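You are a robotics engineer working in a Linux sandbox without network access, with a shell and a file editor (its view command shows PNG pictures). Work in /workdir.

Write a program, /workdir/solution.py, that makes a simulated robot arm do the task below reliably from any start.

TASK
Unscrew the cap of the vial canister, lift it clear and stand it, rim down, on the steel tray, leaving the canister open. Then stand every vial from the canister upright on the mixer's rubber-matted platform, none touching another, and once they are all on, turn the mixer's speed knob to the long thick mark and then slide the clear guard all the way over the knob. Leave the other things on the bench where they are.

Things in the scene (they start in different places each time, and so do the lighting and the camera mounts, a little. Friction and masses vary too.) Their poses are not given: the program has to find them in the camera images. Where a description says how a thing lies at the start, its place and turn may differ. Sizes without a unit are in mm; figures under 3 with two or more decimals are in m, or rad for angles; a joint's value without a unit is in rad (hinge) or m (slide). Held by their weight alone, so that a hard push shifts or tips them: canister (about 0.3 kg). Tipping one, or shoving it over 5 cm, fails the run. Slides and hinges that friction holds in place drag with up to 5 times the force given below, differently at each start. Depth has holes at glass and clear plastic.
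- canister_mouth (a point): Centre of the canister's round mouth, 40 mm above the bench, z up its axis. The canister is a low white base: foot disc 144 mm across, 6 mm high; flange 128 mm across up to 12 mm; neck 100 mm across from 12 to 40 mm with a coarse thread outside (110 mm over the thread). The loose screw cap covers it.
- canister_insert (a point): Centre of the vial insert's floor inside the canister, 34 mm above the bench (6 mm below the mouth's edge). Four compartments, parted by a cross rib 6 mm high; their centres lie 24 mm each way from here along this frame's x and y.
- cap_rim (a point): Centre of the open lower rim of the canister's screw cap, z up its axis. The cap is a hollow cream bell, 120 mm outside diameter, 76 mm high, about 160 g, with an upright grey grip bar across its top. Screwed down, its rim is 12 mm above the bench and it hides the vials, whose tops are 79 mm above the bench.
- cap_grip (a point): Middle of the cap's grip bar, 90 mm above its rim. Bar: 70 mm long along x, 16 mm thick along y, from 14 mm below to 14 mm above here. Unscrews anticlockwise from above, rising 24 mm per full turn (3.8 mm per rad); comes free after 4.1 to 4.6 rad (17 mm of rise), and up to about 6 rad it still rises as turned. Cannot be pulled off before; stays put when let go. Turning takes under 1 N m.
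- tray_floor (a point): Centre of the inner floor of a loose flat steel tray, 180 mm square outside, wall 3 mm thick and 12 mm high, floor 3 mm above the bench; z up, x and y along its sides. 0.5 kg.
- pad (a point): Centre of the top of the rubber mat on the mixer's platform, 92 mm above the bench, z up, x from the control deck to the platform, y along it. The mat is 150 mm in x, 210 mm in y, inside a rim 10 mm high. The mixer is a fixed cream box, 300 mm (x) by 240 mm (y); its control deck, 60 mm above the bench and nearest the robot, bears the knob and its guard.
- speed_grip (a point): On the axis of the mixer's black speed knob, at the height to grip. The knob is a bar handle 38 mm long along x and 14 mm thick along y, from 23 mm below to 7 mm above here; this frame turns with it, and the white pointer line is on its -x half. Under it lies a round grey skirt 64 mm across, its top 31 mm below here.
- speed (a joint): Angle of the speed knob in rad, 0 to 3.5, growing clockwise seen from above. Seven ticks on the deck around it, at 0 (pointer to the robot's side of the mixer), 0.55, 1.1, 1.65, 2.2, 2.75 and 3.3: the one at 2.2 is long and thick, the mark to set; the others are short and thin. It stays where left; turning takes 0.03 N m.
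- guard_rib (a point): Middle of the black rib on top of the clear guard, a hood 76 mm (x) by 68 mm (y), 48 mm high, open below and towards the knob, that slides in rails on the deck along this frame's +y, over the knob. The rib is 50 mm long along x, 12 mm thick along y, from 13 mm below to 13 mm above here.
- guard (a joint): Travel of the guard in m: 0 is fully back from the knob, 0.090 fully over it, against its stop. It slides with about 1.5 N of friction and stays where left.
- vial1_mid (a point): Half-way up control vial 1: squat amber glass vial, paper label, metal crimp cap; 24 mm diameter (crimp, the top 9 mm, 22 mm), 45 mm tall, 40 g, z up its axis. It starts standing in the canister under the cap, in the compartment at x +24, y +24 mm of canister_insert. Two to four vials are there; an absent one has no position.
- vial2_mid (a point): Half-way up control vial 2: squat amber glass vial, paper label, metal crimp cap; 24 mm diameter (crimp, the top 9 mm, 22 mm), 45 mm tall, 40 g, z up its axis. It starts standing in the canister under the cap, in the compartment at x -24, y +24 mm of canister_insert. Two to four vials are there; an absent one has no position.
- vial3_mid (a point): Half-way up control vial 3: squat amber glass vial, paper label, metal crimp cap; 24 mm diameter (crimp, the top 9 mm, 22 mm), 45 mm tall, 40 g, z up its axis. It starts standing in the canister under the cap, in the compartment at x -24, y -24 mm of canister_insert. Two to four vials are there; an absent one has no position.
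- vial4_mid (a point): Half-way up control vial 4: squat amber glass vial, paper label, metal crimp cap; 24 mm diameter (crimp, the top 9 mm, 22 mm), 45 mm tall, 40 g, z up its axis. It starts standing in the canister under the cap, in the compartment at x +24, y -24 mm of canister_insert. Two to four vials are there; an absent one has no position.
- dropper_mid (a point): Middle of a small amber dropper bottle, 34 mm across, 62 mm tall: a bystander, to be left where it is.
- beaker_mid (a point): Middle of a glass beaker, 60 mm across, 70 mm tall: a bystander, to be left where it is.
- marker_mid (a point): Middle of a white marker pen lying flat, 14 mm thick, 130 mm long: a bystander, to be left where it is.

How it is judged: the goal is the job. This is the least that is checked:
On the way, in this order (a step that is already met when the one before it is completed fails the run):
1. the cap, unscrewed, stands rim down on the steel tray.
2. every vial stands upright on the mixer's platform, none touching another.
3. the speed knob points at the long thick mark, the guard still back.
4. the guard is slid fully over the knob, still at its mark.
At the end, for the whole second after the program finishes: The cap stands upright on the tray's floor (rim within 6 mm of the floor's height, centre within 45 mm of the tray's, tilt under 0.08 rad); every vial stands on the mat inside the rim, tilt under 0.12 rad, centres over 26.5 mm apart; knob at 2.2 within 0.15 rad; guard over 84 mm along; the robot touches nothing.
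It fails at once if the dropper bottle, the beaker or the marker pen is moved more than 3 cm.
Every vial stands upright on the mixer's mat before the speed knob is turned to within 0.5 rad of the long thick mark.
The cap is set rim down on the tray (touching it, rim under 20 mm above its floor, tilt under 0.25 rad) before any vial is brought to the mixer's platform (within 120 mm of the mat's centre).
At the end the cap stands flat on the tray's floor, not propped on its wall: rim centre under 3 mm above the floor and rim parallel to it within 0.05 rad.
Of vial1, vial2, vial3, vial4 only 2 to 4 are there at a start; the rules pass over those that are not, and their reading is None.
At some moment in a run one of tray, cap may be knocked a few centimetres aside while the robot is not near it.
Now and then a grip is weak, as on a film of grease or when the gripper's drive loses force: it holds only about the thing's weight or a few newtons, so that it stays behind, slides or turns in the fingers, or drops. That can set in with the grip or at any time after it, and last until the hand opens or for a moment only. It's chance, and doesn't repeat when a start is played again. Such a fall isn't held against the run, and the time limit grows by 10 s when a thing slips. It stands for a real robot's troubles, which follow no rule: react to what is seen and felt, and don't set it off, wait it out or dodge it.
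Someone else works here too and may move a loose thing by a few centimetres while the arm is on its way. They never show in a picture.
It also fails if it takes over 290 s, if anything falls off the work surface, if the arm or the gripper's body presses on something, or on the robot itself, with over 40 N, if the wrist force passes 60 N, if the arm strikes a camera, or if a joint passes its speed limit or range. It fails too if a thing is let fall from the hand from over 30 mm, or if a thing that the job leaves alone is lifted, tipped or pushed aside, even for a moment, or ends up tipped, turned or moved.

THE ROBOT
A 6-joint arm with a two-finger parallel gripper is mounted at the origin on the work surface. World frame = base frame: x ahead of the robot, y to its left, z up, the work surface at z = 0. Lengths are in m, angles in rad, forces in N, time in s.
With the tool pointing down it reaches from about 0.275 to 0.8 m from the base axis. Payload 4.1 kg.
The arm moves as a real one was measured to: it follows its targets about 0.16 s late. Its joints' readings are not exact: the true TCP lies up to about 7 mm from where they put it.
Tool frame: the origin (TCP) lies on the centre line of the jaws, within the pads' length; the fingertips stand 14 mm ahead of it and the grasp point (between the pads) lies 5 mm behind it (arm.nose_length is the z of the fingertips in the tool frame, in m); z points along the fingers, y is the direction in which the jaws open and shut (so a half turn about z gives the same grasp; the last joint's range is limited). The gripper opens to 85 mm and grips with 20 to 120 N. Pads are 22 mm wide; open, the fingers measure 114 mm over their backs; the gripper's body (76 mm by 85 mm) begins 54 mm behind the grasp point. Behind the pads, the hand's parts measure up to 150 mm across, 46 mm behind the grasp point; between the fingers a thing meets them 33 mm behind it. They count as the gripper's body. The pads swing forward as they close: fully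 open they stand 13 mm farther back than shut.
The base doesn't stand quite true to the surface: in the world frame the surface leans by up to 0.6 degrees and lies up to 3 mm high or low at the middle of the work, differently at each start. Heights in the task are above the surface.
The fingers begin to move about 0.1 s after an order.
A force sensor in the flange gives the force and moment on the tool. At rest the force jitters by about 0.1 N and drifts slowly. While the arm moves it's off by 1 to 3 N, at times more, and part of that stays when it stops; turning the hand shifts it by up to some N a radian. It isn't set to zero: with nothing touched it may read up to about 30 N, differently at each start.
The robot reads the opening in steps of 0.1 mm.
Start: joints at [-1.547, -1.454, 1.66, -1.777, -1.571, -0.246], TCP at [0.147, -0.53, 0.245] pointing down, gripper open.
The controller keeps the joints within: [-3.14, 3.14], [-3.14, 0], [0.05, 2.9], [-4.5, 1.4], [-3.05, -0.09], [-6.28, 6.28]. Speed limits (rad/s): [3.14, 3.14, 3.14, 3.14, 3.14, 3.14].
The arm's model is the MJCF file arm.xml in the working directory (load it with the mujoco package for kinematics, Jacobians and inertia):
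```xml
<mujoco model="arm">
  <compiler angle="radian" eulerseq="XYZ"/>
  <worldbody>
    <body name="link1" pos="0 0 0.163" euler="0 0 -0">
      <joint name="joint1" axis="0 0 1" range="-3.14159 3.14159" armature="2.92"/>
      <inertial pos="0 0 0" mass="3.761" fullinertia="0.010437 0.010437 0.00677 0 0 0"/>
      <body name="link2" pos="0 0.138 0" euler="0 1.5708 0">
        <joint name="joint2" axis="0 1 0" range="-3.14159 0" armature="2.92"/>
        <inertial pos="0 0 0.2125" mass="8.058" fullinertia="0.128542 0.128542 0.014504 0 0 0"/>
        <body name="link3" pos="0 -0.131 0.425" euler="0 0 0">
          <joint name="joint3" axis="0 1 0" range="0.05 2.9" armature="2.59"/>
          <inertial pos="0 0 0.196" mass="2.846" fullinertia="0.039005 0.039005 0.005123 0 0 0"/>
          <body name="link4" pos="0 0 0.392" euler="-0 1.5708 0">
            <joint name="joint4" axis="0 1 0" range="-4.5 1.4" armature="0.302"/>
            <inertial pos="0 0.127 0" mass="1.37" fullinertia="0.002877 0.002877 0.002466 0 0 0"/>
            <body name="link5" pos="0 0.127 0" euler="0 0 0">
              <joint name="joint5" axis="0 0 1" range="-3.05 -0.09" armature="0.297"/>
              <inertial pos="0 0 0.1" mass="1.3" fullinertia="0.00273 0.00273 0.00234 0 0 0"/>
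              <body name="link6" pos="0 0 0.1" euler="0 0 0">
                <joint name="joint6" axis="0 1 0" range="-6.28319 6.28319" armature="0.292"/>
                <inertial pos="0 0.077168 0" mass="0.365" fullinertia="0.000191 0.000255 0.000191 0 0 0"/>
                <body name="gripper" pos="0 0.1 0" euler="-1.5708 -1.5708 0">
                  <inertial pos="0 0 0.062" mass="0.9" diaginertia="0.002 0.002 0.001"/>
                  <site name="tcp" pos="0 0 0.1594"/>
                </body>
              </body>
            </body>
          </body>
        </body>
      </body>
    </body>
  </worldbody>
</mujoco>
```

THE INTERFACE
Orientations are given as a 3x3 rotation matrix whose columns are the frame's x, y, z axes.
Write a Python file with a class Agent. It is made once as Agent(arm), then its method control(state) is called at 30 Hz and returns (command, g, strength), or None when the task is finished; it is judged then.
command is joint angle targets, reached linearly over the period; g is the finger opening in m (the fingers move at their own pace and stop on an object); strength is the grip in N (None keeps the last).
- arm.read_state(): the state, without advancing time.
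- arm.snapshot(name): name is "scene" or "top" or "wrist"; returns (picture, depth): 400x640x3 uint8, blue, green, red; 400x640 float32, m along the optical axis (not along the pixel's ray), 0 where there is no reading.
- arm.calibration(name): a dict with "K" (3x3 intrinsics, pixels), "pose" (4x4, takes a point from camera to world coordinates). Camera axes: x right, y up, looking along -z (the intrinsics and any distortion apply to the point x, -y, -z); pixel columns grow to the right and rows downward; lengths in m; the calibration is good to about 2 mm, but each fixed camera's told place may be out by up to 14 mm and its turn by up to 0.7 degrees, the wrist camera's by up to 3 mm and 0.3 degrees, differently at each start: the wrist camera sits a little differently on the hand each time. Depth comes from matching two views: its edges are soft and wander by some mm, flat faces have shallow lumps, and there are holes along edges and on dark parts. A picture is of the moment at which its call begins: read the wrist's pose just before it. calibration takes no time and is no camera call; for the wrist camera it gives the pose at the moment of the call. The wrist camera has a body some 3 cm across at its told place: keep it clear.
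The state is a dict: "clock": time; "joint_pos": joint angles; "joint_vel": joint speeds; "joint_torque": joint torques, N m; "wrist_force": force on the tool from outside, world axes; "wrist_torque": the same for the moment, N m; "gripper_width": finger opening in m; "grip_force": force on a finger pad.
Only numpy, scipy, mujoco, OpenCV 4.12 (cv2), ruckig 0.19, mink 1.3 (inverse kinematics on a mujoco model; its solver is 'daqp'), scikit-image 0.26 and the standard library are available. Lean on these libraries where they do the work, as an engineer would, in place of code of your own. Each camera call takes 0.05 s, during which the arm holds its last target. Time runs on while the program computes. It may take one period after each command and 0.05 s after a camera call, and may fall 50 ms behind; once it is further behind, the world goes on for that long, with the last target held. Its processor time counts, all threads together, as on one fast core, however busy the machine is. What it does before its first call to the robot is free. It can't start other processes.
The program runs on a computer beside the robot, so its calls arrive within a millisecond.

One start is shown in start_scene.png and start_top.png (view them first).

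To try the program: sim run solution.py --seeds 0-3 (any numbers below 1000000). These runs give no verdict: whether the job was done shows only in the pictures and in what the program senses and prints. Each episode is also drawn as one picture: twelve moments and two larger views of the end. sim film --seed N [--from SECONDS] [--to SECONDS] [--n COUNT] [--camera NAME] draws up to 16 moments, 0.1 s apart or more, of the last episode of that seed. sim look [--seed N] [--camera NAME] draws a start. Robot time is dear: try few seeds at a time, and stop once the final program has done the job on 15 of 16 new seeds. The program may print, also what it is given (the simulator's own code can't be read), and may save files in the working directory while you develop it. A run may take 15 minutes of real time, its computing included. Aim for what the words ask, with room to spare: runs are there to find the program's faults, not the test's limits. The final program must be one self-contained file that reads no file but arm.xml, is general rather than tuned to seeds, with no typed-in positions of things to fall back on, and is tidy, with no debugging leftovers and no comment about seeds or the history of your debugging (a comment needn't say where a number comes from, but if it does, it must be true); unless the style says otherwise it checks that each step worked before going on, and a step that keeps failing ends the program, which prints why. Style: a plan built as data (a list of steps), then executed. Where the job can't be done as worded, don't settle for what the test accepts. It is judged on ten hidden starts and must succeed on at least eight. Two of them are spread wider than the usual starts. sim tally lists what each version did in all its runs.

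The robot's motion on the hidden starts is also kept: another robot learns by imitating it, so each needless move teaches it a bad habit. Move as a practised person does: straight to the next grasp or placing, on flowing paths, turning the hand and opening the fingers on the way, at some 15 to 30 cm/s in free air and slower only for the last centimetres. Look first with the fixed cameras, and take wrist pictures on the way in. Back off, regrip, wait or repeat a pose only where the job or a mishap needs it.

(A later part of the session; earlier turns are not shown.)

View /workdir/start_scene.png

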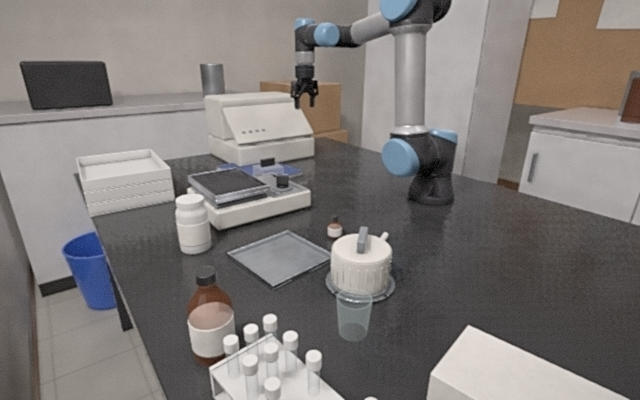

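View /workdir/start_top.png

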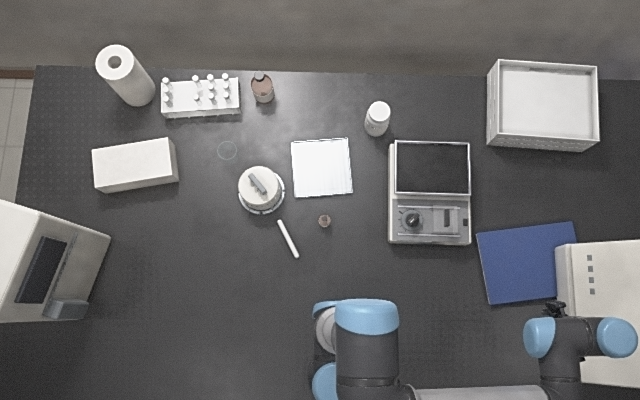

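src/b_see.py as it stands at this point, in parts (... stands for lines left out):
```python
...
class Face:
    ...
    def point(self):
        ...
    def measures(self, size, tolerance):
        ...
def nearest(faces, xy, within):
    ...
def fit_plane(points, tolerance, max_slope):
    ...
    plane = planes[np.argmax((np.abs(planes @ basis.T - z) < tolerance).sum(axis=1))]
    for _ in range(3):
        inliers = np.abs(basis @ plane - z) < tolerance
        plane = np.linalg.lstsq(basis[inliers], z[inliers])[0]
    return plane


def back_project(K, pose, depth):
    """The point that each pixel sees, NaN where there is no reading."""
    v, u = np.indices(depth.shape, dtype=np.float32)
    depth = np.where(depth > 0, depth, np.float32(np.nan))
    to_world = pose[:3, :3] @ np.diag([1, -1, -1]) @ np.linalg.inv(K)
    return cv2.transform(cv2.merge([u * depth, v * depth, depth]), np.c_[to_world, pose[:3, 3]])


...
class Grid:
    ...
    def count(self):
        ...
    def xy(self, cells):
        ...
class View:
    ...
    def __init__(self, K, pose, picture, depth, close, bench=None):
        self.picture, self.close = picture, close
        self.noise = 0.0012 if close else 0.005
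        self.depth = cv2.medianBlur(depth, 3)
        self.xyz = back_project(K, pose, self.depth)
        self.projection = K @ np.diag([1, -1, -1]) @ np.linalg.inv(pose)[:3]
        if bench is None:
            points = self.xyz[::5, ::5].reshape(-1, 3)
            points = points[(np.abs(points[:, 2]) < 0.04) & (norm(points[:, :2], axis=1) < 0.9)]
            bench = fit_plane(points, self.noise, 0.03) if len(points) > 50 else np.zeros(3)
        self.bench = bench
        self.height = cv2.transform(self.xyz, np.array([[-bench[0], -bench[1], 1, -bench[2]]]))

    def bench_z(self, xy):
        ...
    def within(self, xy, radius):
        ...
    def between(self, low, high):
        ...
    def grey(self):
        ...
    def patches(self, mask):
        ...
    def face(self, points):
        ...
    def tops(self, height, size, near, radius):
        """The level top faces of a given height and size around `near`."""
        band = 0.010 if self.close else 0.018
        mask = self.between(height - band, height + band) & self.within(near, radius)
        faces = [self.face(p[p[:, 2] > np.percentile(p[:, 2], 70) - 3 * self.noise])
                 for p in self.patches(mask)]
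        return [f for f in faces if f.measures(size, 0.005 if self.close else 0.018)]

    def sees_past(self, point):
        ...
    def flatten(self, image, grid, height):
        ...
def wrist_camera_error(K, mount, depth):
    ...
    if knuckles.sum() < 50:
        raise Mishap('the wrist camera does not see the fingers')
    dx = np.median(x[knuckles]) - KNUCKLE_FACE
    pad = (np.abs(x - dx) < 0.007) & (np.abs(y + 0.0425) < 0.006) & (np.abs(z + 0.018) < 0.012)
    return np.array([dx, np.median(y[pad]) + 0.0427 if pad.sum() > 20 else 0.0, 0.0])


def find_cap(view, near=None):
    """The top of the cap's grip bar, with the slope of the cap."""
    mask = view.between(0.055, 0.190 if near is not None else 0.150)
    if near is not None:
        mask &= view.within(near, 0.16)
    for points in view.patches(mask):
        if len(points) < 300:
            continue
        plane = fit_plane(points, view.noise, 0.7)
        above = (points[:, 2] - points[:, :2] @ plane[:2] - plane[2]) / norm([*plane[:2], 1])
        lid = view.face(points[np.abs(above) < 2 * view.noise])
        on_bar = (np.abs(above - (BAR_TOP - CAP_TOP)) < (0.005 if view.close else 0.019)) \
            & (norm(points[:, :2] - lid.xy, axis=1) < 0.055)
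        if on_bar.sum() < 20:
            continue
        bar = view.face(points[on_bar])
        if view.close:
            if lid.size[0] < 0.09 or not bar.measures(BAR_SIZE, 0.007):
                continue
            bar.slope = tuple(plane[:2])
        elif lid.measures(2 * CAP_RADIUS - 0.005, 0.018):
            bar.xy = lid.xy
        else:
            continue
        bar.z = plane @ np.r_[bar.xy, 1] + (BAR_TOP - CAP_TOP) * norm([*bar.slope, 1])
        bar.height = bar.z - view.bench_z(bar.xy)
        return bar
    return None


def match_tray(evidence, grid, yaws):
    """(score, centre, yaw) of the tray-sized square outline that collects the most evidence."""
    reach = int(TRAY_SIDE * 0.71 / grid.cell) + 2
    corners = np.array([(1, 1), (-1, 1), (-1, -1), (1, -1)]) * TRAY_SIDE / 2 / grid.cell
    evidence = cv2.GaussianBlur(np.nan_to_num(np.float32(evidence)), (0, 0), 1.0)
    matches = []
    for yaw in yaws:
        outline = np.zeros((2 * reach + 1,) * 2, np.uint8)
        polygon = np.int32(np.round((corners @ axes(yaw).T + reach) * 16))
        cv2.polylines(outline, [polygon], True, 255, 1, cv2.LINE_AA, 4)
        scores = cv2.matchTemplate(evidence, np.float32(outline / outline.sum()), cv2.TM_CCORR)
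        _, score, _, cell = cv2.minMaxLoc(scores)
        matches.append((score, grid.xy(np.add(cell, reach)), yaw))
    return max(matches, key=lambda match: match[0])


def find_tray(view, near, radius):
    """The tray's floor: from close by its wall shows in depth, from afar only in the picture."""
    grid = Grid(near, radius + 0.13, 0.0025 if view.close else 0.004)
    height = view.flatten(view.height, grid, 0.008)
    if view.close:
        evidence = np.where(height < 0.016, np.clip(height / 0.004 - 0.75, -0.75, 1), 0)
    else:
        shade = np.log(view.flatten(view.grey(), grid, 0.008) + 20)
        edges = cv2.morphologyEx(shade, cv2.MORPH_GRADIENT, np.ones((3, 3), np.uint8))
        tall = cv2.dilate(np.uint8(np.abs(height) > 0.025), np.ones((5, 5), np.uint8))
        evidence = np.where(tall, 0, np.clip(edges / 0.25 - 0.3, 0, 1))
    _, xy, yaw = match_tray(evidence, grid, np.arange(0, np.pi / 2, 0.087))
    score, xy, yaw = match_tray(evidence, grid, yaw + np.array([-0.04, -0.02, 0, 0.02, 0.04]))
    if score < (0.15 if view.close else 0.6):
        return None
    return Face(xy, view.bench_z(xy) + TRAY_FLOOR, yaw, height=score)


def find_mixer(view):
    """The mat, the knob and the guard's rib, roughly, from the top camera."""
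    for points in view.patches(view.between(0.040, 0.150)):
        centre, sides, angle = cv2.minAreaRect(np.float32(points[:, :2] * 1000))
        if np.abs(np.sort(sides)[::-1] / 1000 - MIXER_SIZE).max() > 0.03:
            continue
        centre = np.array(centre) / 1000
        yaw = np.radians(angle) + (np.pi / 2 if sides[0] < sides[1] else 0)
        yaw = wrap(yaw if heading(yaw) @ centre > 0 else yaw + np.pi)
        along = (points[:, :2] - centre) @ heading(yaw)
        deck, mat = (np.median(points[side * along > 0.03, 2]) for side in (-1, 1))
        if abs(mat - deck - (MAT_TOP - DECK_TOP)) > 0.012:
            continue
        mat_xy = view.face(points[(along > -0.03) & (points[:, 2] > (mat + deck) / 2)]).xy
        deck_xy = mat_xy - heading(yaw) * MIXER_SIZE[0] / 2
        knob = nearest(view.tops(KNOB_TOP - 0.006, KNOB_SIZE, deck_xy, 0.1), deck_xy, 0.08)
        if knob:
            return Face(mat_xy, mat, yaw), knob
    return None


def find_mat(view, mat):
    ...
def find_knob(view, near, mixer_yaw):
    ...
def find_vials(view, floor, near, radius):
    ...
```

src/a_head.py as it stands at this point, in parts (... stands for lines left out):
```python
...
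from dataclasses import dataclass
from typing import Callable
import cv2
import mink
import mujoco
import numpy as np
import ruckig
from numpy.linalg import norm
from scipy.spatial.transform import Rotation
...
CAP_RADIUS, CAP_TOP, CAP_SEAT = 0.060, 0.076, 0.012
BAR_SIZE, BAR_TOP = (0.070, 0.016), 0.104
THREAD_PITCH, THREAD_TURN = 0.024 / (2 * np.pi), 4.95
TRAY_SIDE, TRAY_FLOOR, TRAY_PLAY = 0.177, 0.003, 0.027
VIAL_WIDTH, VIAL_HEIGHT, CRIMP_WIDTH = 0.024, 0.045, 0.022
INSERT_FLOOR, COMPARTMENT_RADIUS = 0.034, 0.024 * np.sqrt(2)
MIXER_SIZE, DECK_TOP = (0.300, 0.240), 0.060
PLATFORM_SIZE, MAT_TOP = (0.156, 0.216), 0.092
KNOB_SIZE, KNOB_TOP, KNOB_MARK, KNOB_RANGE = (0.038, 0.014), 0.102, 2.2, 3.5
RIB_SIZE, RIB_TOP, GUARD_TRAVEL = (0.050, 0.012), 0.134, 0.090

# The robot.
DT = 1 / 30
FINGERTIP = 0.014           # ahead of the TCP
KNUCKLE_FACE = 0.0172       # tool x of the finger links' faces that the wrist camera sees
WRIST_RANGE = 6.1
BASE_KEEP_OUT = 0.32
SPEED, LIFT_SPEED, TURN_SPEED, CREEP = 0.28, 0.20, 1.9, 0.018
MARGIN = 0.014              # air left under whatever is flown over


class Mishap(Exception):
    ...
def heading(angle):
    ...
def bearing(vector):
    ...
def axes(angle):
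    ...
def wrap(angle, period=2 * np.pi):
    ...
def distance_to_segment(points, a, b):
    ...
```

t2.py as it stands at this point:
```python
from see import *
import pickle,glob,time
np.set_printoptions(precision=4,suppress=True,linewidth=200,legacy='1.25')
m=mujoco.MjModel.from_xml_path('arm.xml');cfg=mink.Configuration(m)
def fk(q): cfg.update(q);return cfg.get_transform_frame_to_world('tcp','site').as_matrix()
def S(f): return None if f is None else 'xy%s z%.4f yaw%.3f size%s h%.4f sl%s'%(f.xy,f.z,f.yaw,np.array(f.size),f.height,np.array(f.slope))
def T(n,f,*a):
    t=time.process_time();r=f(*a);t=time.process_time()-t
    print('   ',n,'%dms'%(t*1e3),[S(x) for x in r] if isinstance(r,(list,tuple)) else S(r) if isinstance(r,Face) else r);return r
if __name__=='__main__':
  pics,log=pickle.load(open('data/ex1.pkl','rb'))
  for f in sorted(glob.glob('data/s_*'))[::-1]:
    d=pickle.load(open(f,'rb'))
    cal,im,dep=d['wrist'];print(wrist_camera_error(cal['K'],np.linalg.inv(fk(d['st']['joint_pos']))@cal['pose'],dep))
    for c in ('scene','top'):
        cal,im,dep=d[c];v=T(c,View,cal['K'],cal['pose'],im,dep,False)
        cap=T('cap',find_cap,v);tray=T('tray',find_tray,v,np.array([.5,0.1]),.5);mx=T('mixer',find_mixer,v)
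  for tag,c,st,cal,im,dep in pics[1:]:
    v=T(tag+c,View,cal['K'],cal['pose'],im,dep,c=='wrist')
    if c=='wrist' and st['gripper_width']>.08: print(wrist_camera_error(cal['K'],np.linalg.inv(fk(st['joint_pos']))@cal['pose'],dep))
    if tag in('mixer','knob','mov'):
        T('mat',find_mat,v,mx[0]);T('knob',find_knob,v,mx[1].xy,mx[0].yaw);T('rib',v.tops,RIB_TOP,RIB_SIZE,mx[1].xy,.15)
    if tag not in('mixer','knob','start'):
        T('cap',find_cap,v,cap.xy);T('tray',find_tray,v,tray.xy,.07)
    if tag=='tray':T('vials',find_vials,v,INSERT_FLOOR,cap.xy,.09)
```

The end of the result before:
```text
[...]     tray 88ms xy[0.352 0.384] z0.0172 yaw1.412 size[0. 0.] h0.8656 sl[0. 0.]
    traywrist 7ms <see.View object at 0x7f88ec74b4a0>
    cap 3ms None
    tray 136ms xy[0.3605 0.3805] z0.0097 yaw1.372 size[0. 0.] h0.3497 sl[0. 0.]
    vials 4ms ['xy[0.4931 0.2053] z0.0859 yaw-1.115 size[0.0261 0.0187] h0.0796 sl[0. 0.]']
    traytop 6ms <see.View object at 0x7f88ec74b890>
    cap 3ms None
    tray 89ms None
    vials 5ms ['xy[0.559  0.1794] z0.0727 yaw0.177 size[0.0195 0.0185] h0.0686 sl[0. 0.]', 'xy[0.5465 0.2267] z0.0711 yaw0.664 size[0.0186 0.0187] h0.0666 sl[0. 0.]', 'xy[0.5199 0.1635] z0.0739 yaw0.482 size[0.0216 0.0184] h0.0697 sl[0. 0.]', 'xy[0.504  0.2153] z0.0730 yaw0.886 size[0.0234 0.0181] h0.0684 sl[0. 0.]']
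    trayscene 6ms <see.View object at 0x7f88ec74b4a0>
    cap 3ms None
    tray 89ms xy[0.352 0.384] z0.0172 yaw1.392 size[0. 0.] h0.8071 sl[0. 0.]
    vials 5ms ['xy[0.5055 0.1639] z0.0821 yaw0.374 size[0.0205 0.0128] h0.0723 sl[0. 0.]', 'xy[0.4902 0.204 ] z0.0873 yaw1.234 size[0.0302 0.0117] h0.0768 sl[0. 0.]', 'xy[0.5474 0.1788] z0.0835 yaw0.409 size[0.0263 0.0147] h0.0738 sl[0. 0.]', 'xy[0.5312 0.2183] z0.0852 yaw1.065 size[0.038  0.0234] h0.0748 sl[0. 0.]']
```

```bash
cd /workdir; python - <<'E'
import re
s=open('src/b_see.py').read()
a=s.index('def find_cap');b=s.index('def find_mixer')
s=s[:a]+'''def find_cap(view, near=None):
    """The top of the cap's grip bar, with the slope of the cap."""
    mask = view.between(0.055, 0.150)
    if near is not None:
        mask &= view.within(near, 0.16)
    for points in view.patches(mask):
        if len(points) < 300:
            continue
        plane = fit_plane(points, view.noise, 0.7)
        lid = view.face(points[np.abs(above(plane, points)) < 2 * view.noise])
        rise = (BAR_TOP - CAP_TOP) * norm([*plane[:2], 1])
        on_bar = np.abs(above(plane, view.xyz) - rise) < (0.0025 if view.close else 0.019)
        bars = [view.face(p) for p in view.patches(on_bar & view.within(lid.xy, 0.06))]
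        if view.close:
            bars = [bar for bar in bars if bar.measures(BAR_SIZE, 0.007)]
        elif not lid.measures(2 * CAP_RADIUS - 0.005, 0.018):
            continue
        bar = nearest(bars, lid.xy, 0.03)
        if bar:
            bar.xy, bar.slope = (bar.xy, plane[:2]) if view.close else (lid.xy, bar.slope)
            bar.z = plane @ np.r_[bar.xy, 1] + rise
            bar.height = bar.z - view.bench_z(bar.xy)
            return bar
    return None


def match_tray(evidence, grid, yaws):
    """(score, centre, yaw) of the tray-sized square outline that collects the most evidence."""
    reach = int(TRAY_SIDE * 0.71 / grid.cell) + 2
    corners = np.array([(1, 1), (-1, 1), (-1, -1), (1, -1)]) * TRAY_SIDE / 2 / grid.cell
    evidence = cv2.GaussianBlur(np.nan_to_num(evidence), (0, 0), 0.8)
    matches = []
    for yaw in yaws:
        outline = np.zeros((2 * reach + 1,) * 2, np.uint8)
        polygon = np.int32(np.round((corners @ axes(yaw).T + reach) * 16))
        cv2.polylines(outline, [polygon], True, 255, 1, cv2.LINE_AA, 4)
        scores = cv2.matchTemplate(evidence, np.float32(outline / outline.sum()), cv2.TM_CCORR)
        _, score, _, cell = cv2.minMaxLoc(scores)
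        matches.append((score, grid.xy(np.add(cell, reach)), yaw))
    return max(matches, key=lambda match: match[0])


def tray_evidence(view, grid):
    """Where the tray's wall may be: from close by it shows in depth, from afar only in shade."""
    height = view.flatten(view.height, grid, 0.008)
    if view.close:
        return np.where(height < 0.016, np.clip(height / 0.004 - 0.75, -0.75, 1), 0)
    shade = np.log(view.flatten(view.grey(), grid, 0.008) + 20)
    edges = cv2.morphologyEx(shade, cv2.MORPH_GRADIENT, np.ones((3, 3), np.uint8))
    tall = cv2.dilate(np.uint8(np.abs(height) > 0.025), np.ones((5, 5), np.uint8))
    return np.where(tall, 0, np.clip(np.nan_to_num(edges) / 0.25 - 0.3, 0, 1))


def find_tray(view, near, radius):
    """The tray's floor."""
    cell = 0.003 if view.close else 0.004
    coarse = Grid(near, radius + 0.14, 0.009)
    evidence = cv2.dilate(tray_evidence(view, Grid(near, coarse.half, cell)), None)
    evidence = cv2.resize(evidence, (coarse.count,) * 2, interpolation=cv2.INTER_AREA)
    _, xy, yaw = match_tray(evidence, coarse, np.arange(0, np.pi / 2, 0.1))
    fine = Grid(xy, 0.15, cell)
    score, xy, yaw = match_tray(tray_evidence(view, fine), fine, yaw + np.linspace(-0.06, 0.06, 5))
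    if score < (0.17 if view.close else 0.55):
        return None
    return Face(xy, view.bench_z(xy) + TRAY_FLOOR, yaw, height=score)


'''+s[b:]
s=s.replace('''def back_project''','''def above(plane, points):
    a, b, c = np.float32(plane)
    return points[..., 2] - (a * points[..., 0] + b * points[..., 1] + c)


def back_project''')
s=s.replace("cv2.transform(self.xyz, np.array([[-bench[0], -bench[1], 1, -bench[2]]]))","above(bench, self.xyz)")
s=s.replace("70) - 3 * self.noise","70) - 2 * self.noise")
open('src/b_see.py','w').write(s)
s=open('src/a_head.py').read()
s=s.replace("0.102, 2.2","0.104, 2.2").replace("0.134, 0.090","0.136, 0.090")
open('src/a_head.py','w').write(s)
E
cat > src/c_move.py <<'E'
# ---------------------------------------------------------------------------- moving

def pose_at(xy, z, yaw, pitch=0.0, roll=0.0):
    """A pose of the hand. Without pitch and roll it points down, its x axis along `yaw`."""
    return np.array([*xy, z, yaw, pitch, roll])


def orientation(pose):
    return Rotation.from_euler('ZYX', pose[3:] + [0, 0, np.pi]).as_matrix()


class Track:
    """Jerk-limited motion of a few coordinates towards a target that may change at any time."""

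    def __init__(self, position, acceleration, jerk):
        count = len(position)
        self.generator = ruckig.Ruckig(count, DT)
        self.input, self.output = ruckig.InputParameter(count), ruckig.OutputParameter(count)
        self.input.max_acceleration, self.input.max_jerk = acceleration, jerk
        self.rest_at(position)

    def rest_at(self, position):
        self.input.current_position = list(position)
        self.input.current_velocity = self.input.current_acceleration = [0.0] * len(position)
        self.aim(position, [1.0] * len(position))
        self.time_left = 0.0

    def aim(self, target, speeds, end_speed=0.0):
        self.input.target_position, self.input.max_velocity = list(target), list(speeds)
        self.input.target_velocity = [end_speed] * len(target)
        self.input.synchronization = ruckig.Synchronization.Phase
        self.time_left = np.inf

    def advance(self):
        try:
            self.generator.update(self.input, self.output)
        except ruckig.RuckigError:
            self.input.synchronization = ruckig.Synchronization.No
            self.generator.update(self.input, self.output)
        self.output.pass_to_input(self.input)
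        self.time_left = max(self.output.trajectory.duration - self.output.time, 0.0)
        return self.output.new_position


@dataclass
class Load:
    """What the fingers hold: its width between them, its radius, how far it hangs below the TCP."""
    name: str
    width: float
    radius: float
    hang: float


class Hand:
    """Arm and gripper. The moves are generators that yield one command per control period."""

    LEVEL = [0, 1, 3, 4, 5]     # all of a pose but its height

    def __init__(self):
        model = mujoco.MjModel.from_xml_path('arm.xml')
        self.commanded, self.measured = mink.Configuration(model), mink.Configuration(model)
        self.task = mink.FrameTask('tcp', 'site', position_cost=1.0, orientation_cost=0.5)
        self.opening, self.strength = 0.085, 40.0
        self.pose = self.load = None

    def sense(self, state):
        self.width, self.squeeze = state['gripper_width'], state['grip_force']
        self.force = np.array(state['wrist_force'])
        self.measured.update(state['joint_pos'])
        self.tool = self.measured.get_transform_frame_to_world('tcp', 'site').as_matrix()
        if self.pose is None:
            q = state['joint_pos']
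            self.commanded.update(q)
            self.pose = pose_at(self.xy, self.z, q[0] - q[5])
            self.level = Track(self.pose[self.LEVEL], [0.9, 0.9, 6, 3, 3], [7, 7, 40, 20, 20])
            self.lift = Track(self.pose[2:3], [1.2], [12])
            self.usual_force = self.force.copy()
        self.usual_force += (self.force - self.usual_force) * DT / 1.5

    @property
    def xy(self):
        return self.tool[:2, 3]

    @property
    def z(self):
        return self.tool[2, 3]

    def tick(self):
        """One control period. Raises a Mishap on a bump or when the load is lost."""
        if norm(self.force - self.usual_force) > 27:
            self.halt()
            self.usual_force = (self.usual_force + self.force) / 2
            raise Mishap('the hand bumped into something')
        if self.load and abs(self.width - self.load.width) > 0.007:
            name, self.load = self.load.name, None
            raise Mishap(f'the {name} slipped')
        self.pose[self.LEVEL] = self.level.advance()
        self.pose[2:3] = self.lift.advance()
        self.task.set_target(mink.SE3.from_rotation_and_translation(
            mink.SO3.from_matrix(orientation(self.pose)), self.pose[:3]))
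        for _ in range(2):
            velocity = mink.solve_ik(self.commanded, [self.task], DT, 'daqp', damping=1e-6)
            self.commanded.integrate_inplace(velocity, DT)
        yield self.commanded.q.copy(), self.opening, self.strength

    def aim_level(self, goal, speed=SPEED):
        way = np.abs(goal[:2] - self.pose[:2])
        share = way.max() / norm(way) if norm(way) > 1e-4 else 1.0
        self.level.aim(goal[self.LEVEL], [speed * share] * 2 + [TURN_SPEED, 0.9, 0.9])

    def aim_height(self, z, speed=LIFT_SPEED, end_speed=0.0):
        self.lift.aim([z], [speed], end_speed)

    def halt(self):
        """Stop where the arm is now, which is short of where it was last sent."""
        self.pose[:3] = self.tool[:3, 3]
        self.level.rest_at(self.pose[self.LEVEL])
        self.lift.rest_at(self.pose[2:3])

    def brake(self):
        goal = self.pose.copy()
        goal[self.LEVEL] += 0.23 * np.array(self.level.input.current_velocity)
        self.aim_level(goal)
        self.aim_height(goal[2] + 0.14 * self.lift.input.current_velocity[0])

    def wait(self, seconds, until=lambda: False):
        for _ in range(round(seconds / DT)):
            if until():
                return
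            yield from self.tick()

    def finish(self, until=lambda: False):
        """Go on to where the hand is aimed."""
        while (self.level.time_left or self.lift.time_left) and not until():
            yield from self.tick()

    def can_turn_to(self, yaw, xy):
        shoulder = bearing(xy) - np.arcsin(min(0.134 / norm(xy), 1.0))
        return abs(shoulder - yaw) < WRIST_RANGE

    def yaw_for(self, bar, turn=0.0, near=None):
        """The handiest yaw along a bar that leaves the wrist room for a further turn."""
        near = self.pose[3] if near is None else near
        yaws = [yaw for yaw in wrap(bar.yaw) + np.pi * np.arange(-3, 4)
                if self.can_turn_to(yaw, bar.xy) and self.can_turn_to(yaw + turn, bar.xy)]
        return min(yaws, key=lambda yaw: abs(yaw - near))

    def round_base(self, goal):
        """The goal, or while the robot's base is in the way, a pose on the tangent past it."""
        here = self.pose[:2]
        keep_out = min(BASE_KEEP_OUT, norm(here) - 0.01, norm(goal[:2]) - 0.01)
        if distance_to_segment(np.zeros(2), here, goal[:2]) > keep_out:
            return goal
        side = np.sign(wrap(bearing(goal) - bearing(here)))
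        course = heading(bearing(-here) - side * np.arcsin(keep_out / norm(here)))
        return np.r_[here + course * norm(goal[:2] - here), goal[2:]]

    def fly(self, goal, clearance, look=None, what='', look_from=0.0, land_speed=0.0):
        """Up, across and down to the goal in one sweep.

        clearance(a, b) is the lowest safe height between two places. look(goal) takes a picture
        and gives a better goal, or None; it is called as the goal comes into sight and again just
        before the hand goes in, from `look_from` above the goal.
        """
        under_way = descending = False
        glanced = sure = look is None
        aimed, misses, pause = None, 0, 0
        while True:
            here, z = self.pose[:2], self.pose[2]
            climb = self.lift.input.current_velocity[0]
            floor = max(clearance(here, goal[:2]), goal[2])
            if not under_way:
                way = goal[:2] - here
                first_part = here + way * min(1.0, 0.05 / max(norm(way), 1e-6))
                under_way = z + 0.08 * climb > clearance(here, first_part) - 0.002
            if under_way:
                target = self.round_base(goal)
                if target is not aimed:
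                    self.aim_level(aimed := target)
            if descending:
                self.aim_height(goal[2], end_speed=-land_speed)
            else:
                self.aim_height(max(floor, goal[2] + (0 if sure else look_from + 0.02 * misses)))
            yield from self.tick()
            if descending and sure and not self.lift.time_left:
                if land_speed or not self.level.time_left:
                    return
            if not under_way:
                continue

            pause -= 1
            time_to_floor = (z - floor) / LIFT_SPEED + 0.13 * (1 + climb / LIFT_SPEED)
            if (sure or not misses) and self.level.time_left <= max(time_to_floor, 0):
                descending = True
            ahead, aside = (goal[:2] - self.xy) @ axes(bearing(self.tool[:2, 0]))
            off = np.hypot(ahead, aside)
            if not sure and pause <= 0 and (off < 0.025 or descending and z < floor + 0.005
                                            and climb < -0.1):
                better, glanced = look(goal), True
                if better is None:
                    descending, misses, pause = False, misses + 1, 14
                    if misses > 3:
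                        raise Mishap(f'the {what} is not where it was expected')
                else:
                    descending &= norm(better[:2] - goal[:2]) < 0.008
                    descending &= norm(better[3:] - goal[3:]) < 0.15
                    goal, sure = better, True
            elif not glanced and -0.02 < ahead < 0.10 and abs(aside) < 0.12 and off > 0.06:
                better, glanced = look(goal), True
                if better is not None:
                    goal, descending = better, False

    def rise(self, z):
        self.aim_height(max(z, self.pose[2]))
        yield from self.finish()

    def grip(self, load, strength):
        self.opening, self.strength = 0.0, strength
        yield from self.wait(0.9, until=lambda: self.squeeze > 0.7 * strength)
        yield from self.wait(0.4, until=lambda: self.width < load.width + 0.001)
        if abs(self.width - load.width) > 0.004:
            raise Mishap(f'the fingers did not close properly on the {load.name}')
        self.load = load

    def release(self, opening):
        self.load, self.opening = None, opening
        yield from self.wait(0.8, until=lambda: self.width > opening - 0.006)

    def touch_down(self, reach):
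        """Creep down, by `reach` at most, until the load is felt to stand."""
        self.aim_height(self.pose[2] - reach, CREEP)
        felt = [self.force[2]]

        def stands():
            felt.append(self.force[2])
            return felt[-1] - np.median(felt[-12:]) > 3.5

        yield from self.finish(until=stands)
        if self.lift.time_left:
            self.pose[2] = self.z
            self.lift.rest_at(self.pose[2:3])


E
cat > src/d_job.py <<'E'
# ---------------------------------------------------------------------------- the job

class Job:
    """What is known of the bench, and the actions that the plan is made of."""

    CAP_BITE, VIAL_BITE, KNOB_BITE, RIB_BITE = 0.008, 0.015, 0.006, 0.004   # TCP below the top
    BAR_OPENING, VIAL_OPENING, RIB_OPENING = 0.042, 0.044, 0.032
    HOVER = 0.004       # a load is flown to this far above its place, and creeps from there

    def __init__(self, arm):
        self.arm, self.hand = arm, Hand()
        self.mount_error = np.zeros(3)
        self.shift = {'top': np.zeros(2), 'scene': np.zeros(2)}
        self.surveyed = self.opened = self.cap_placed = self.loaded = False
        self.knob_set = self.guard_closed = False
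        self.waiting, self.placed = [], []
        self.bench = np.zeros(3)

    # ---- pictures

    def fixed_view(self, camera):
        calibration = self.arm.calibration(camera)
        pose = np.array(calibration['pose'])
        pose[:2, 3] += self.shift[camera]
        return View(calibration['K'], pose, *self.arm.snapshot(camera), close=False)

    def wrist_view(self, over_mixer=False):
        calibration = self.arm.calibration('wrist')
        pose = np.array(calibration['pose'])
        pose[:3, 3] -= self.hand.tool[:3, :3] @ self.mount_error
        view = View(calibration['K'], pose, *self.arm.snapshot('wrist'), close=True,
                    bench=self.bench if over_mixer else None)
        self.bench = np.array([0, 0, view.bench_z(self.hand.xy)])
        return view

    def survey(self):
        """Find the cap, the tray, the mixer and whatever else stands on the bench."""
        top, scene = self.fixed_view('top'), self.fixed_view('scene')
        self.first_sight = {'top': find_cap(top), 'scene': find_cap(scene)}
        self.cap = self.first_sight['top'] or self.first_sight['scene']
        in_reach = np.zeros(2), 0.82
        self.tray = find_tray(top, *in_reach) or find_tray(scene, *in_reach)
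        mixer = find_mixer(top)
        for name, thing in (('cap', self.cap), ('tray', self.tray), ('mixer', mixer)):
            if thing is None:
                raise Mishap(f'the {name} is not to be seen')
        self.mat, self.knob = mixer
        self.rib = Face(self.knob.xy - axes(self.mat.yaw)[:, 1] * GUARD_TRAVEL, RIB_TOP)
        self.cap.z, self.mat.z, self.knob.z = CAP_SEAT + BAR_TOP, MAT_TOP, KNOB_TOP
        self.canister = self.cap.xy
        self.clutter = find_clutter(top, self.canister)

        calibration = self.arm.calibration('wrist')
        mount = np.linalg.inv(self.hand.tool) @ calibration['pose']
        self.mount_error = wrist_camera_error(calibration['K'], mount, self.arm.snapshot('wrist')[1])
        self.surveyed = True
        yield from self.hand.tick()

    def align_fixed_cameras(self):
        """Take out the fixed cameras' errors, now that the wrist camera has seen the same cap."""
        for camera, cap in self.first_sight.items():
            if cap and norm(self.cap.xy - cap.xy) < 0.03:
                self.shift[camera] = self.cap.xy - cap.xy
        for thing in (self.tray, self.mat, self.knob, self.rib):
            thing.xy = thing.xy + self.shift['top']
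        self.clutter[:, :2] += self.shift['top']
        self.first_sight = {}

    # ---- getting about

    def obstacles(self):
        """Everything on the bench as upright cylinders: rows of x, y, top, radius."""
        things = [(*self.knob.point, 0.02), (*self.rib.point, 0.026),
                  (*self.canister, self.bench[2] + INSERT_FLOOR + VIAL_HEIGHT, 0.05)]
        things += [(*vial.point, VIAL_WIDTH / 2) for vial in self.placed + self.waiting]
        if not (self.hand.load and self.hand.load.name == 'cap'):
            things += [(*self.cap.point, 0.036),
                       (*self.cap.xy, self.cap.z - BAR_TOP + CAP_TOP, CAP_RADIUS)]
        return np.vstack([self.clutter + [0, 0, self.bench[2], 0], things])

    def clearance(self, a, b):
        """The lowest TCP height at which hand and load pass over everything from a to b."""
        obstacles, load = self.obstacles(), self.hand.load
        gaps = distance_to_segment(obstacles[:, :2], a, b) - obstacles[:, 3]
        parts = HAND_OUTLINE + ([(load.radius + 0.01, load.hang)] if load else [])
        return MARGIN + max(obstacles[gaps < radius, 2].max(initial=self.bench[2] + GLASS_TOP) + hang
                            for radius, hang in parts)

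    def withdraw(self):
        yield from self.hand.rise(self.clearance(self.hand.xy, self.hand.xy) + 0.02)

    def recover(self):
        """After a mishap: slow down, free the fingers and let a fallen thing come to rest."""
        hand = self.hand
        hand.brake()
        if not hand.load:
            hand.opening = max(hand.opening, self.VIAL_OPENING)
        yield from hand.wait(0.6)

    # ---- the cap

    def turn_left(self):
        """How far the cap must yet be turned, going by how far it has risen."""
        rise = self.cap.height - BAR_TOP - CAP_SEAT
        if norm(self.cap.xy - self.canister) > 0.015:
            return 0.0
        return np.clip(THREAD_TURN - (rise - 0.001) / THREAD_PITCH, 0.0, THREAD_TURN)

    def cap_grasp(self, near_yaw=None):
        yaw = self.hand.yaw_for(self.cap, self.turn_left(), near_yaw)
        along, across = np.arctan(self.cap.slope @ axes(yaw)) * (norm(self.cap.slope) > 0.03)
        goal = pose_at(self.cap.xy, self.cap.z, yaw, -along, across)
        goal[:3] += orientation(goal)[:, 2] * self.CAP_BITE
        return goal

    def grip_cap(self):
        hand = self.hand
        if hand.load:
            return

        def look(goal):
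            cap = find_cap(self.wrist_view(), goal[:2])
            if cap is None:
                return None
            self.cap = cap
            if not self.opened:
                self.canister = cap.xy
            return self.cap_grasp(goal[3])

        hand.opening = self.BAR_OPENING
        yield from hand.fly(self.cap_grasp(), self.clearance, look, 'cap', look_from=0.11)
        if self.first_sight:
            self.align_fixed_cameras()
        yield from hand.grip(Load('cap', BAR_SIZE[1], CAP_RADIUS, BAR_TOP - self.CAP_BITE), 60)

    def unscrew_cap(self):
        """Turn and rise with the thread, bearing down a little so that the canister stays put."""
        hand, start = self.hand, self.hand.pose.copy()
        hand.aim_level(start + [0, 0, 0, self.turn_left(), 0, 0])
        while hand.level.time_left:
            yield from hand.tick()
            rise = THREAD_PITCH * (hand.pose[3] - start[3])
            hand.lift.rest_at([start[2] + max(rise - 0.0005, 0)])
        self.cap.height += rise

    def held_cap_hang(self, view):
        """How far the lowest point of the cap's rim is below the TCP."""
        hand = self.hand
        lid_z = hand.z - (BAR_TOP - CAP_TOP - self.CAP_BITE)
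        points = view.xyz[view.within(hand.xy, 0.055) & (np.abs(view.xyz[..., 2] - lid_z) < 0.025)]
        if len(points) < 2000:
            return hand.load.hang
        plane = fit_plane(points, view.noise, 0.5)
        return hand.z - plane @ np.r_[hand.xy, 1] + CAP_TOP + CAP_RADIUS * norm(plane[:2])

    def stand_cap_on_tray(self):
        hand = self.hand

        def over_tray():
            z = self.bench[2] + TRAY_FLOOR + hand.load.hang + self.HOVER
            yaw = hand.pose[3]
            while not hand.can_turn_to(yaw, self.tray.xy):
                yaw -= 0.1 * np.sign(yaw)
            return pose_at(self.tray.xy, z, yaw)

        def look(goal):
            view = self.wrist_view()
            tray = find_tray(view, goal[:2], 0.07)
            if tray is None:
                return None
            self.tray, hand.load.hang = tray, self.held_cap_hang(view)
            return over_tray()

        try:
            yield from hand.fly(over_tray(), self.clearance, look, 'tray', land_speed=CREEP)
            yield from hand.touch_down(self.HOVER + 0.003)
        finally:
            self.opened = True
            self.cap = Face(hand.xy, min(self.cap.z, hand.z + self.CAP_BITE), hand.pose[3],
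                            height=self.cap.height)
        yield from hand.release(self.BAR_OPENING)
        cap = find_cap(self.wrist_view(), hand.xy)
        if cap and (norm(cap.slope) > 0.04 or abs(cap.height - BAR_TOP - TRAY_FLOOR) > 0.003):
            self.cap = cap
            raise Mishap('the cap does not stand flat on the tray')
        self.cap_placed = True

    def cap_still_on_tray(self):
        """Whether the fixed cameras show the cap clear of the tray's wall."""
        if norm(self.hand.xy - self.cap.xy) < 0.1:
            return self.cap_placed
        for camera in ('top', 'scene'):
            view = self.fixed_view(camera)
            cap, tray = find_cap(view, self.cap.xy), find_tray(view, self.tray.xy, 0.07)
            if cap and tray:
                cap.z = self.bench[2] + cap.height
                self.cap, self.tray = cap, tray
                offset = np.abs((cap.xy - tray.xy) @ axes(tray.yaw)).max()
                self.cap_placed = offset < TRAY_PLAY - 0.006
                break
        return self.cap_placed

    # ---- the vials

    def vials_from_afar(self):
        """The vials that a fixed camera sees in the canister."""
        for camera in ('top', 'scene'):
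            vials = find_vials(self.fixed_view(camera), INSERT_FLOOR, self.canister, 0.07)
            if vials:
                return [Face(v.xy, self.bench[2] + INSERT_FLOOR + VIAL_HEIGHT) for v in vials]
        return []

    def vial_grasp(self, vial, near_yaw):
        """The grasp with the least turn that keeps the fingers clear of the other compartments."""
        others = [other.xy for other in self.waiting if other is not vial]
        spoke = vial.xy - self.canister
        if abs(norm(spoke) - COMPARTMENT_RADIUS) < 0.008:
            others += [self.canister + axes(k * np.pi / 2) @ spoke for k in (1, 2, 3)]
        others = np.reshape(others, (-1, 2)) - vial.xy
        fingers = np.array([0.011, self.VIAL_OPENING / 2 + 0.015])

        def cost(yaw):
            gaps = norm(np.maximum(np.abs(others @ axes(yaw)) - fingers, 0), axis=1)
            return abs(yaw - near_yaw) - 200 * gaps.min(initial=VIAL_WIDTH / 2 + 0.007)

        yaws = [yaw for yaw in near_yaw + 0.04 * np.arange(-70, 71)
                if self.hand.can_turn_to(yaw, vial.xy) and self.hand.can_turn_to(yaw, self.mat.xy)]
        return pose_at(vial.xy, vial.z - self.VIAL_BITE, min(yaws, key=cost))

    def pick_vial(self):
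        hand = self.hand
        if hand.load:
            return
        if not self.waiting:
            self.waiting = self.vials_from_afar()
        middle = Face(self.canister, self.bench[2] + INSERT_FLOOR + VIAL_HEIGHT)
        vial = nearest(self.waiting, hand.xy, np.inf) or middle

        def look(goal):
            nonlocal vial
            view = self.wrist_view()
            seen = find_vials(view, INSERT_FLOOR, self.canister, 0.11)
            self.waiting = updated(self.waiting, seen, view)
            vial = nearest(seen, goal[:2], np.inf)
            return vial and self.vial_grasp(vial, goal[3])

        hand.opening = self.VIAL_OPENING
        yield from hand.fly(self.vial_grasp(vial, hand.pose[3]), self.clearance, look, 'vial',
                            look_from=0.10)
        yield from hand.grip(Load('vial', VIAL_WIDTH, VIAL_WIDTH / 2, VIAL_HEIGHT - self.VIAL_BITE), 30)
        self.waiting = [other for other in self.waiting if other is not vial]

    def free_spot(self):
        """The next place on the mat; the far ones come first, so that no vial is flown over."""
        spots = [self.mat.xy + axes(self.mat.yaw) @ offset for offset in MAT_SPOTS]

        def room(spot):
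            return min([norm(spot - vial.xy) for vial in self.placed] + [0.052])

        return max(spots, key=room)

    def stand_vial_on_mat(self):
        hand = self.hand
        yaw = hand.pose[3]

        def over_spot():
            return pose_at(self.free_spot(), self.mat.z + hand.load.hang + self.HOVER, yaw)

        def look(_):
            view = self.wrist_view(over_mixer=True)
            mat = find_mat(view, self.mat)
            if mat is None:
                return None
            self.mat = mat
            self.knob = find_knob(view, self.knob.xy, mat.yaw) or self.knob
            crimp = view.xyz[view.within(hand.xy, 0.008) & (np.abs(view.xyz[..., 2] - hand.z) < 0.025)]
            if len(crimp) > 50:
                hand.load.hang = hand.z - np.median(crimp[:, 2]) + VIAL_HEIGHT
            return over_spot()

        yield from hand.fly(over_spot(), self.clearance, look, 'mat', land_speed=CREEP)
        yield from hand.touch_down(self.HOVER + 0.001)
        yield from hand.release(self.VIAL_OPENING)
        view = self.wrist_view(over_mixer=True)
        vial = nearest(find_vials(view, self.mat.z - self.bench[2], hand.xy, 0.04), hand.xy, 0.02)
        if vial is None:
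            raise Mishap('the vial does not stand on the mat')
        self.placed.append(vial)
        self.waiting = self.waiting or self.vials_from_afar()
        self.loaded = not self.waiting

    # ---- the mixer's controls

    def knob_turn(self):
        """The turn, anticlockwise, that brings the pointer to the long mark."""
        return self.mat.yaw - KNOB_MARK - self.knob.yaw

    def look_at_deck(self):
        view = self.wrist_view(over_mixer=True)
        knob = find_knob(view, self.knob.xy, self.mat.yaw)
        rib = nearest(view.tops(RIB_TOP, RIB_SIZE, self.knob.xy, 0.17), self.rib.xy, 0.11)
        self.knob, self.rib = knob or self.knob, rib or self.rib
        return knob, rib

    def set_knob(self):
        hand = self.hand

        def grasp(near_yaw=None):
            return pose_at(self.knob.xy, self.knob.z - self.KNOB_BITE,
                           hand.yaw_for(self.knob, self.knob_turn(), near_yaw))

        hand.opening = self.BAR_OPENING
        yield from hand.fly(grasp(), self.clearance,
                            lambda goal: self.look_at_deck()[0] and grasp(goal[3]), 'knob', 0.075)
        yield from hand.grip(Load('knob', KNOB_SIZE[1], 0.0, 0.0), 20)
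        hand.aim_level(hand.pose + [0, 0, 0, self.knob_turn(), 0, 0])
        try:
            yield from hand.finish()
            yield from hand.wait(0.1)
        finally:
            hand.load = None
        yield from hand.release(self.BAR_OPENING)
        if not self.look_at_deck()[0] or abs(self.knob_turn()) > 0.08:
            raise Mishap('the knob is not seen to point at the mark')
        self.knob_set = True

    def close_guard(self):
        """Straddle the rib and push it along with one finger until the guard meets its stop."""
        hand, along = self.hand, axes(self.mat.yaw)[:, 1]

        def straddle(near_yaw=None):
            return pose_at(self.rib.xy, self.rib.z - self.RIB_BITE,
                           hand.yaw_for(Face(self.rib.xy, 0, self.mat.yaw), near=near_yaw))

        hand.opening = self.RIB_OPENING
        yield from hand.fly(straddle(), self.clearance,
                            lambda goal: self.look_at_deck()[1] and straddle(goal[3]), 'guard', 0.04)
        start = hand.pose.copy()
        stroke = (self.knob.xy - self.rib.xy) @ along + (hand.width - RIB_SIZE[1]) / 2
        hand.aim_level(start + np.r_[along * (stroke - 0.004), 0, 0, 0, 0], 0.12)
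        yield from hand.finish()
        sliding = hand.force[:2] @ along
        hand.aim_level(start + np.r_[along * (stroke + 0.008), 0, 0, 0, 0], 0.012)
        yield from hand.finish(until=lambda: sliding - hand.force[:2] @ along > 7)
        hand.halt()
        hand.aim_level(hand.pose - np.r_[along * 0.006, 0, 0, 0, 0])
        yield from hand.wait(0.12)
        yield from self.withdraw()
        if not self.look_at_deck()[1] or (self.knob.xy - self.rib.xy) @ along > 0.003:
            raise Mishap('the guard is not seen to be fully over the knob')
        self.guard_closed = True


# ---------------------------------------------------------------------------- the plan

@dataclass(frozen=True)
class Step:
    """Actions that are done in turn, over and over, until `done` holds."""
    name: str
    actions: tuple
    done: Callable
    tries: int = 4


MOVE_CAP = (Job.grip_cap, Job.unscrew_cap, Job.stand_cap_on_tray)
PLAN = [
    Step('survey the bench', (Job.survey,), lambda job: job.surveyed),
    Step('open the canister', MOVE_CAP, lambda job: job.cap_placed),
    Step('load the vials', (Job.pick_vial, Job.stand_vial_on_mat), lambda job: job.loaded),
    Step('set the speed', (Job.set_knob,), lambda job: job.knob_set),
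    Step('close the guard', (Job.close_guard,), lambda job: job.guard_closed),
    Step('leave the cap flat on the tray', MOVE_CAP + (Job.withdraw,), Job.cap_still_on_tray),
]


def execute(plan, job):
    for step in plan:
        failures = 0
        while failures or not step.done(job):
            try:
                if failures:
                    yield from job.recover()
                for action in step.actions:
                    yield from action(job)
                failures = 0
            except Mishap as mishap:
                failures += 1
                if failures == step.tries:
                    print(f'Stopped, could not {step.name}: {mishap}.')
                    return
                print(f'Trying again to {step.name}: {mishap}.')
    print('Done.')


class Agent:
    def __init__(self, arm):
        self.job = Job(arm)
        self.commands = execute(PLAN, self.job)

    def control(self, state):
        self.job.hand.sense(state)
        return next(self.commands, None)
E
cat >> src/b_see.py <<'E'
def updated(known, seen, view):
    """The vials seen now, and those known before whose place is hidden in this view."""
    return seen + [vial for vial in known if not nearest(seen, vial.xy, VIAL_WIDTH)
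                   and not view.sees_past(vial.point)]


def find_clutter(view, canister):
    """All that stands on the bench but robot and canister: rows of x, y, height, radius."""
    tall = np.uint8(view.height > 0.30)
    robot = cv2.dilate(tall, np.ones((15, 15), np.uint8)) > 0
    height = cv2.medianBlur(np.nan_to_num(view.height), 5)
    mask = (height > GLASS_TOP) & (view.depth > 0) & ~robot & ~view.within(canister, 0.075)
    mask = mask[::4, ::4] & view.within((0, 0), 0.95)[::4, ::4]
    return np.c_[view.xyz[::4, ::4, :2][mask], height[::4, ::4][mask], np.full(mask.sum(), 0.015)]


E
python - <<'E'
s=open('/workdir/src/a_head.py').read()
s=s.replace('''
# The robot.''','''GLASS_TOP = 0.075           # glassware does not show in depth, so nothing is carried lower
MAT_SPOTS = [(0.03, -0.03), (-0.03, -0.03), (0.03, 0.03), (-0.03, 0.03), (0, 0.075), (0, -0.075)]

# The robot.''').replace('''WRIST_RANGE''','''HAND_OUTLINE = [(0.045, FINGERTIP), (0.080, -0.035), (0.115, -0.105)]   # radius, depth below TCP
WRIST_RANGE''')
open('/workdir/src/a_head.py','w').write(s)
E
cat > src/z_dev.py <<'E'


# ================= dev wrapper
import pickle, time, os, traceback
np.set_printoptions(precision=4, suppress=True, linewidth=200, legacy='1.25')
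_NOW=[0.0]; _ACT=['']
def _S(f):
    if isinstance(f,(list,tuple)): return '['+'; '.join(map(_S,f))+']'
    if not isinstance(f,Face): return str(f)
    return '(%.1f %.1f %.1f) yaw%.3f %.0fx%.0f h%.1f sl%.3f'%(*f.point*1e3,f.yaw,*np.array(f.size)*1e3,f.height*1e3,norm(f.slope))
_TXT=[]
def _log(*a): _TXT.append('%.2f '%_NOW[0]+' '.join(map(str,a)))
_print=print
def print(*a): _log('##',*a); _print('%.1f'%_NOW[0],*a)
def _wrap(n):
    f=globals()[n]
    def g(*a,**k):
        r=f(*a,**k);_log('   ',n,_S(r));return r
    globals()[n]=g
for _n in [n for n in list(globals()) if n.startswith('find_') and n!='find_clutter']+['wrist_camera_error']: _wrap(_n)
def _wg(c,n):
    f=getattr(c,n)
    def g(s,*a,**k):
        _log(n,'begin');_ACT[0]=n;r=yield from f(s,*a,**k);_ACT[0]='after '+n;_log(n,'end',s.pose,'w%.1f sq%.0f'%(s.width*1e3,s.squeeze));return r
    setattr(c,n,g)
for _n in ('fly','grip','release','touch_down'): _wg(Hand,_n)
class _Arm:
    def __init__(s,arm): s.arm=arm;s.pics=[];s.cal={}
    def calibration(s,c): s.cal[c]=s.arm.calibration(c);return s.cal[c]
    def read_state(s): return s.arm.read_state()
    def snapshot(s,c):
        r=s.arm.snapshot(c);_log('  pic',len(s.pics),c,s.job.hand.tool[:3,3]);s.pics.append((c,_NOW[0],s.cal[c],*r,s.job.hand.tool.copy(),s.job.bench.copy()));return r
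_A=Agent
class Agent(_A):
    def __init__(s,arm):
        s.rec=_Arm(arm);super().__init__(s.rec);s.rec.job=s.job;s.log=[]
    def control(s,st):
        _NOW[0]=st['clock']
        try: r=super().control(st)
        except Exception: print(traceback.format_exc());r=None
        if r is not None and '_inject' in globals(): r=_inject(s.job,st,r)
        h=s.job.hand;s.log.append((st,h.pose.copy(),h.tool.copy(),r,_ACT[0]))
        if r is None or st['clock']>200:
            j=s.job
            for c in ('top','scene'): s.rec.calibration(c);s.rec.snapshot(c)
            n='data/r_%d'%(time.time_ns()//1000000%10**9)+'_%d'%os.getpid()
            if j.surveyed: print(n,'vials',len(j.placed),'knob err %.3f'%j.knob_turn(),'rib-knob',(j.rib.xy-j.knob.xy)@axes(j.mat.yaw)*1e3,'cap-tray',(j.cap.xy-j.tray.xy)*1e3,'mount',j.mount_error*1e3,'shift',j.shift['top']*1e3)
            open(n+'.txt','w').write('\n'.join(_TXT)+'\n');pickle.dump((s.rec.pics,s.log),open(n+'.pkl','wb'));return None
        return r
E
cat > build.sh <<'E'
cat src/a_head.py src/b_see.py src/c_move.py src/d_job.py > solution.py; cat solution.py src/z_dev.py > dev.py; cp solution.py see.py
E
sh build.sh; OMP_NUM_THREADS=1 python t2.py | grep -E "cap |tray |knob |mixer |rib " | grep -v None | cut -c1-120
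```

```text
    cap 64ms xy[0.3724 0.3625] z0.1082 yaw0.136 size[0.0776 0.0352] h0.1160 sl[0. 0.]
    tray 27ms xy[0.708 0.033] z-0.0082 yaw1.240 size[0. 0.] h0.8076 sl[0. 0.]
    cap 48ms xy[0.3536 0.3863] z0.1101 yaw-0.044 size[0.0685 0.0173] h0.1145 sl[0. 0.]
    tray 21ms xy[0.693 0.055] z-0.0082 yaw1.270 size[0. 0.] h0.9375 sl[0. 0.]
    mixer 9ms ['xy[ 0.5862 -0.2401] z0.0751 yaw0.078 size[0. 0.] h0.0000 sl[0. 0.]', 'xy[ 0.4261 -0.1973] z0.0781 yaw-0.
    cap 78ms xy[0.523  0.1995] z0.1270 yaw0.331 size[0.0642 0.0348] h0.1167 sl[0. 0.]
    tray 26ms xy[0.351 0.383] z0.0172 yaw1.400 size[0. 0.] h0.8847 sl[0. 0.]
    cap 53ms xy[0.5362 0.2012] z0.1196 yaw0.290 size[0.0822 0.0243] h0.1144 sl[0. 0.]
    tray 30ms xy[0.369 0.388] z0.0101 yaw1.370 size[0. 0.] h0.8937 sl[0. 0.]
    mixer 11ms ['xy[ 0.6164 -0.301 ] z0.0939 yaw-0.020 size[0. 0.] h0.0000 sl[0. 0.]', 'xy[ 0.4647 -0.2467] z0.0975 yaw0
    knob 5ms xy[ 0.4508 -0.2517] z0.1079 yaw-0.272 size[0.0354 0.0119] h0.1045 sl[0. 0.]
    rib 3ms ['xy[ 0.4525 -0.3364] z0.1393 yaw0.013 size[0.0488 0.0118] h0.1365 sl[0. 0.]']
    knob 4ms xy[ 0.4516 -0.2518] z0.1078 yaw-0.292 size[0.0366 0.0123] h0.1044 sl[0. 0.]
    rib 3ms ['xy[ 0.4529 -0.3365] z0.1393 yaw0.008 size[0.0492 0.0138] h0.1366 sl[0. 0.]']
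    knob 4ms xy[ 0.4509 -0.2516] z0.1076 yaw-0.270 size[0.037 0.012] h0.1044 sl[0. 0.]
    rib 3ms ['xy[ 0.4524 -0.3366] z0.1391 yaw0.032 size[0.0498 0.0121] h0.1366 sl[0. 0.]']
    knob 4ms xy[ 0.4499 -0.2516] z0.1073 yaw-0.284 size[0.0359 0.0145] h0.1043 sl[0. 0.]
    rib 3ms ['xy[ 0.4509 -0.3369] z0.1388 yaw0.042 size[0.0504 0.0139] h0.1364 sl[0. 0.]']
    knob 4ms xy[ 0.4484 -0.2511] z0.1070 yaw-0.290 size[0.0354 0.0155] h0.1043 sl[0. 0.]
    rib 2ms []
    cap 11ms xy[0.5265 0.1914] z0.1219 yaw0.253 size[0.0682 0.0178] h0.1161 sl[-0.0012  0.0073]
    tray 46ms xy[0.36  0.388] z0.0104 yaw1.360 size[0. 0.] h0.1962 sl[0. 0.]
    rib 2ms []
    cap 12ms xy[0.5268 0.1919] z0.1219 yaw0.282 size[0.0688 0.0154] h0.1161 sl[-0.0006  0.0069]
    tray 46ms xy[0.36  0.388] z0.0102 yaw1.370 size[0. 0.] h0.4573 sl[0. 0.]
    cap 11ms xy[0.5273 0.1922] z0.1220 yaw0.280 size[0.0684 0.0149] h0.1161 sl[-0.0004  0.0075]
    tray 44ms xy[0.36  0.388] z0.0103 yaw1.370 size[0. 0.] h0.5321 sl[0. 0.]
    cap 11ms xy[0.5269 0.1909] z0.1221 yaw0.279 size[0.067  0.0151] h0.1161 sl[ 0.0011 -0.0002]
    tray 44ms xy[0.36  0.382] z0.0085 yaw1.400 size[0. 0.] h0.2517 sl[0. 0.]
    cap 13ms xy[0.5272 0.1909] z0.1221 yaw0.285 size[0.0671 0.015 ] h0.1161 sl[ 0.0053 -0.0004]
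    tray 46ms xy[0.363 0.385] z0.0084 yaw1.360 size[0. 0.] h0.2723 sl[0. 0.]
    cap 14ms xy[0.5273 0.1914] z0.1221 yaw0.278 size[0.0694 0.0153] h0.1161 sl[ 0.005  -0.0004]
    tray 46ms xy[0.363 0.385] z0.0084 yaw1.370 size[0. 0.] h0.1856 sl[0. 0.]
    tray 46ms xy[0.363 0.385] z0.0084 yaw1.370 size[0. 0.] h0.1893 sl[0. 0.]
    tray 43ms xy[0.369 0.388] z0.0100 yaw1.370 size[0. 0.] h0.9054 sl[0. 0.]
    tray 44ms xy[0.351 0.383] z0.0172 yaw1.400 size[0. 0.] h0.8864 sl[0. 0.]
    tray 46ms xy[0.363 0.385] z0.0089 yaw1.360 size[0. 0.] h0.4056 sl[0. 0.]
    tray 43ms xy[0.351 0.384] z0.0172 yaw1.400 size[0. 0.] h0.8957 sl[0. 0.]
    tray 46ms xy[0.36  0.382] z0.0097 yaw1.370 size[0. 0.] h0.3350 sl[0. 0.]
    tray 42ms xy[0.351 0.384] z0.0172 yaw1.400 size[0. 0.] h0.8182 sl[0. 0.]
/workdir/see.py:275: RuntimeWarning: overflow encountered in divide
  return np.where(tall, 0, np.clip(np.nan_to_num(edges) / 0.25 - 0.3, 0, 1))
```

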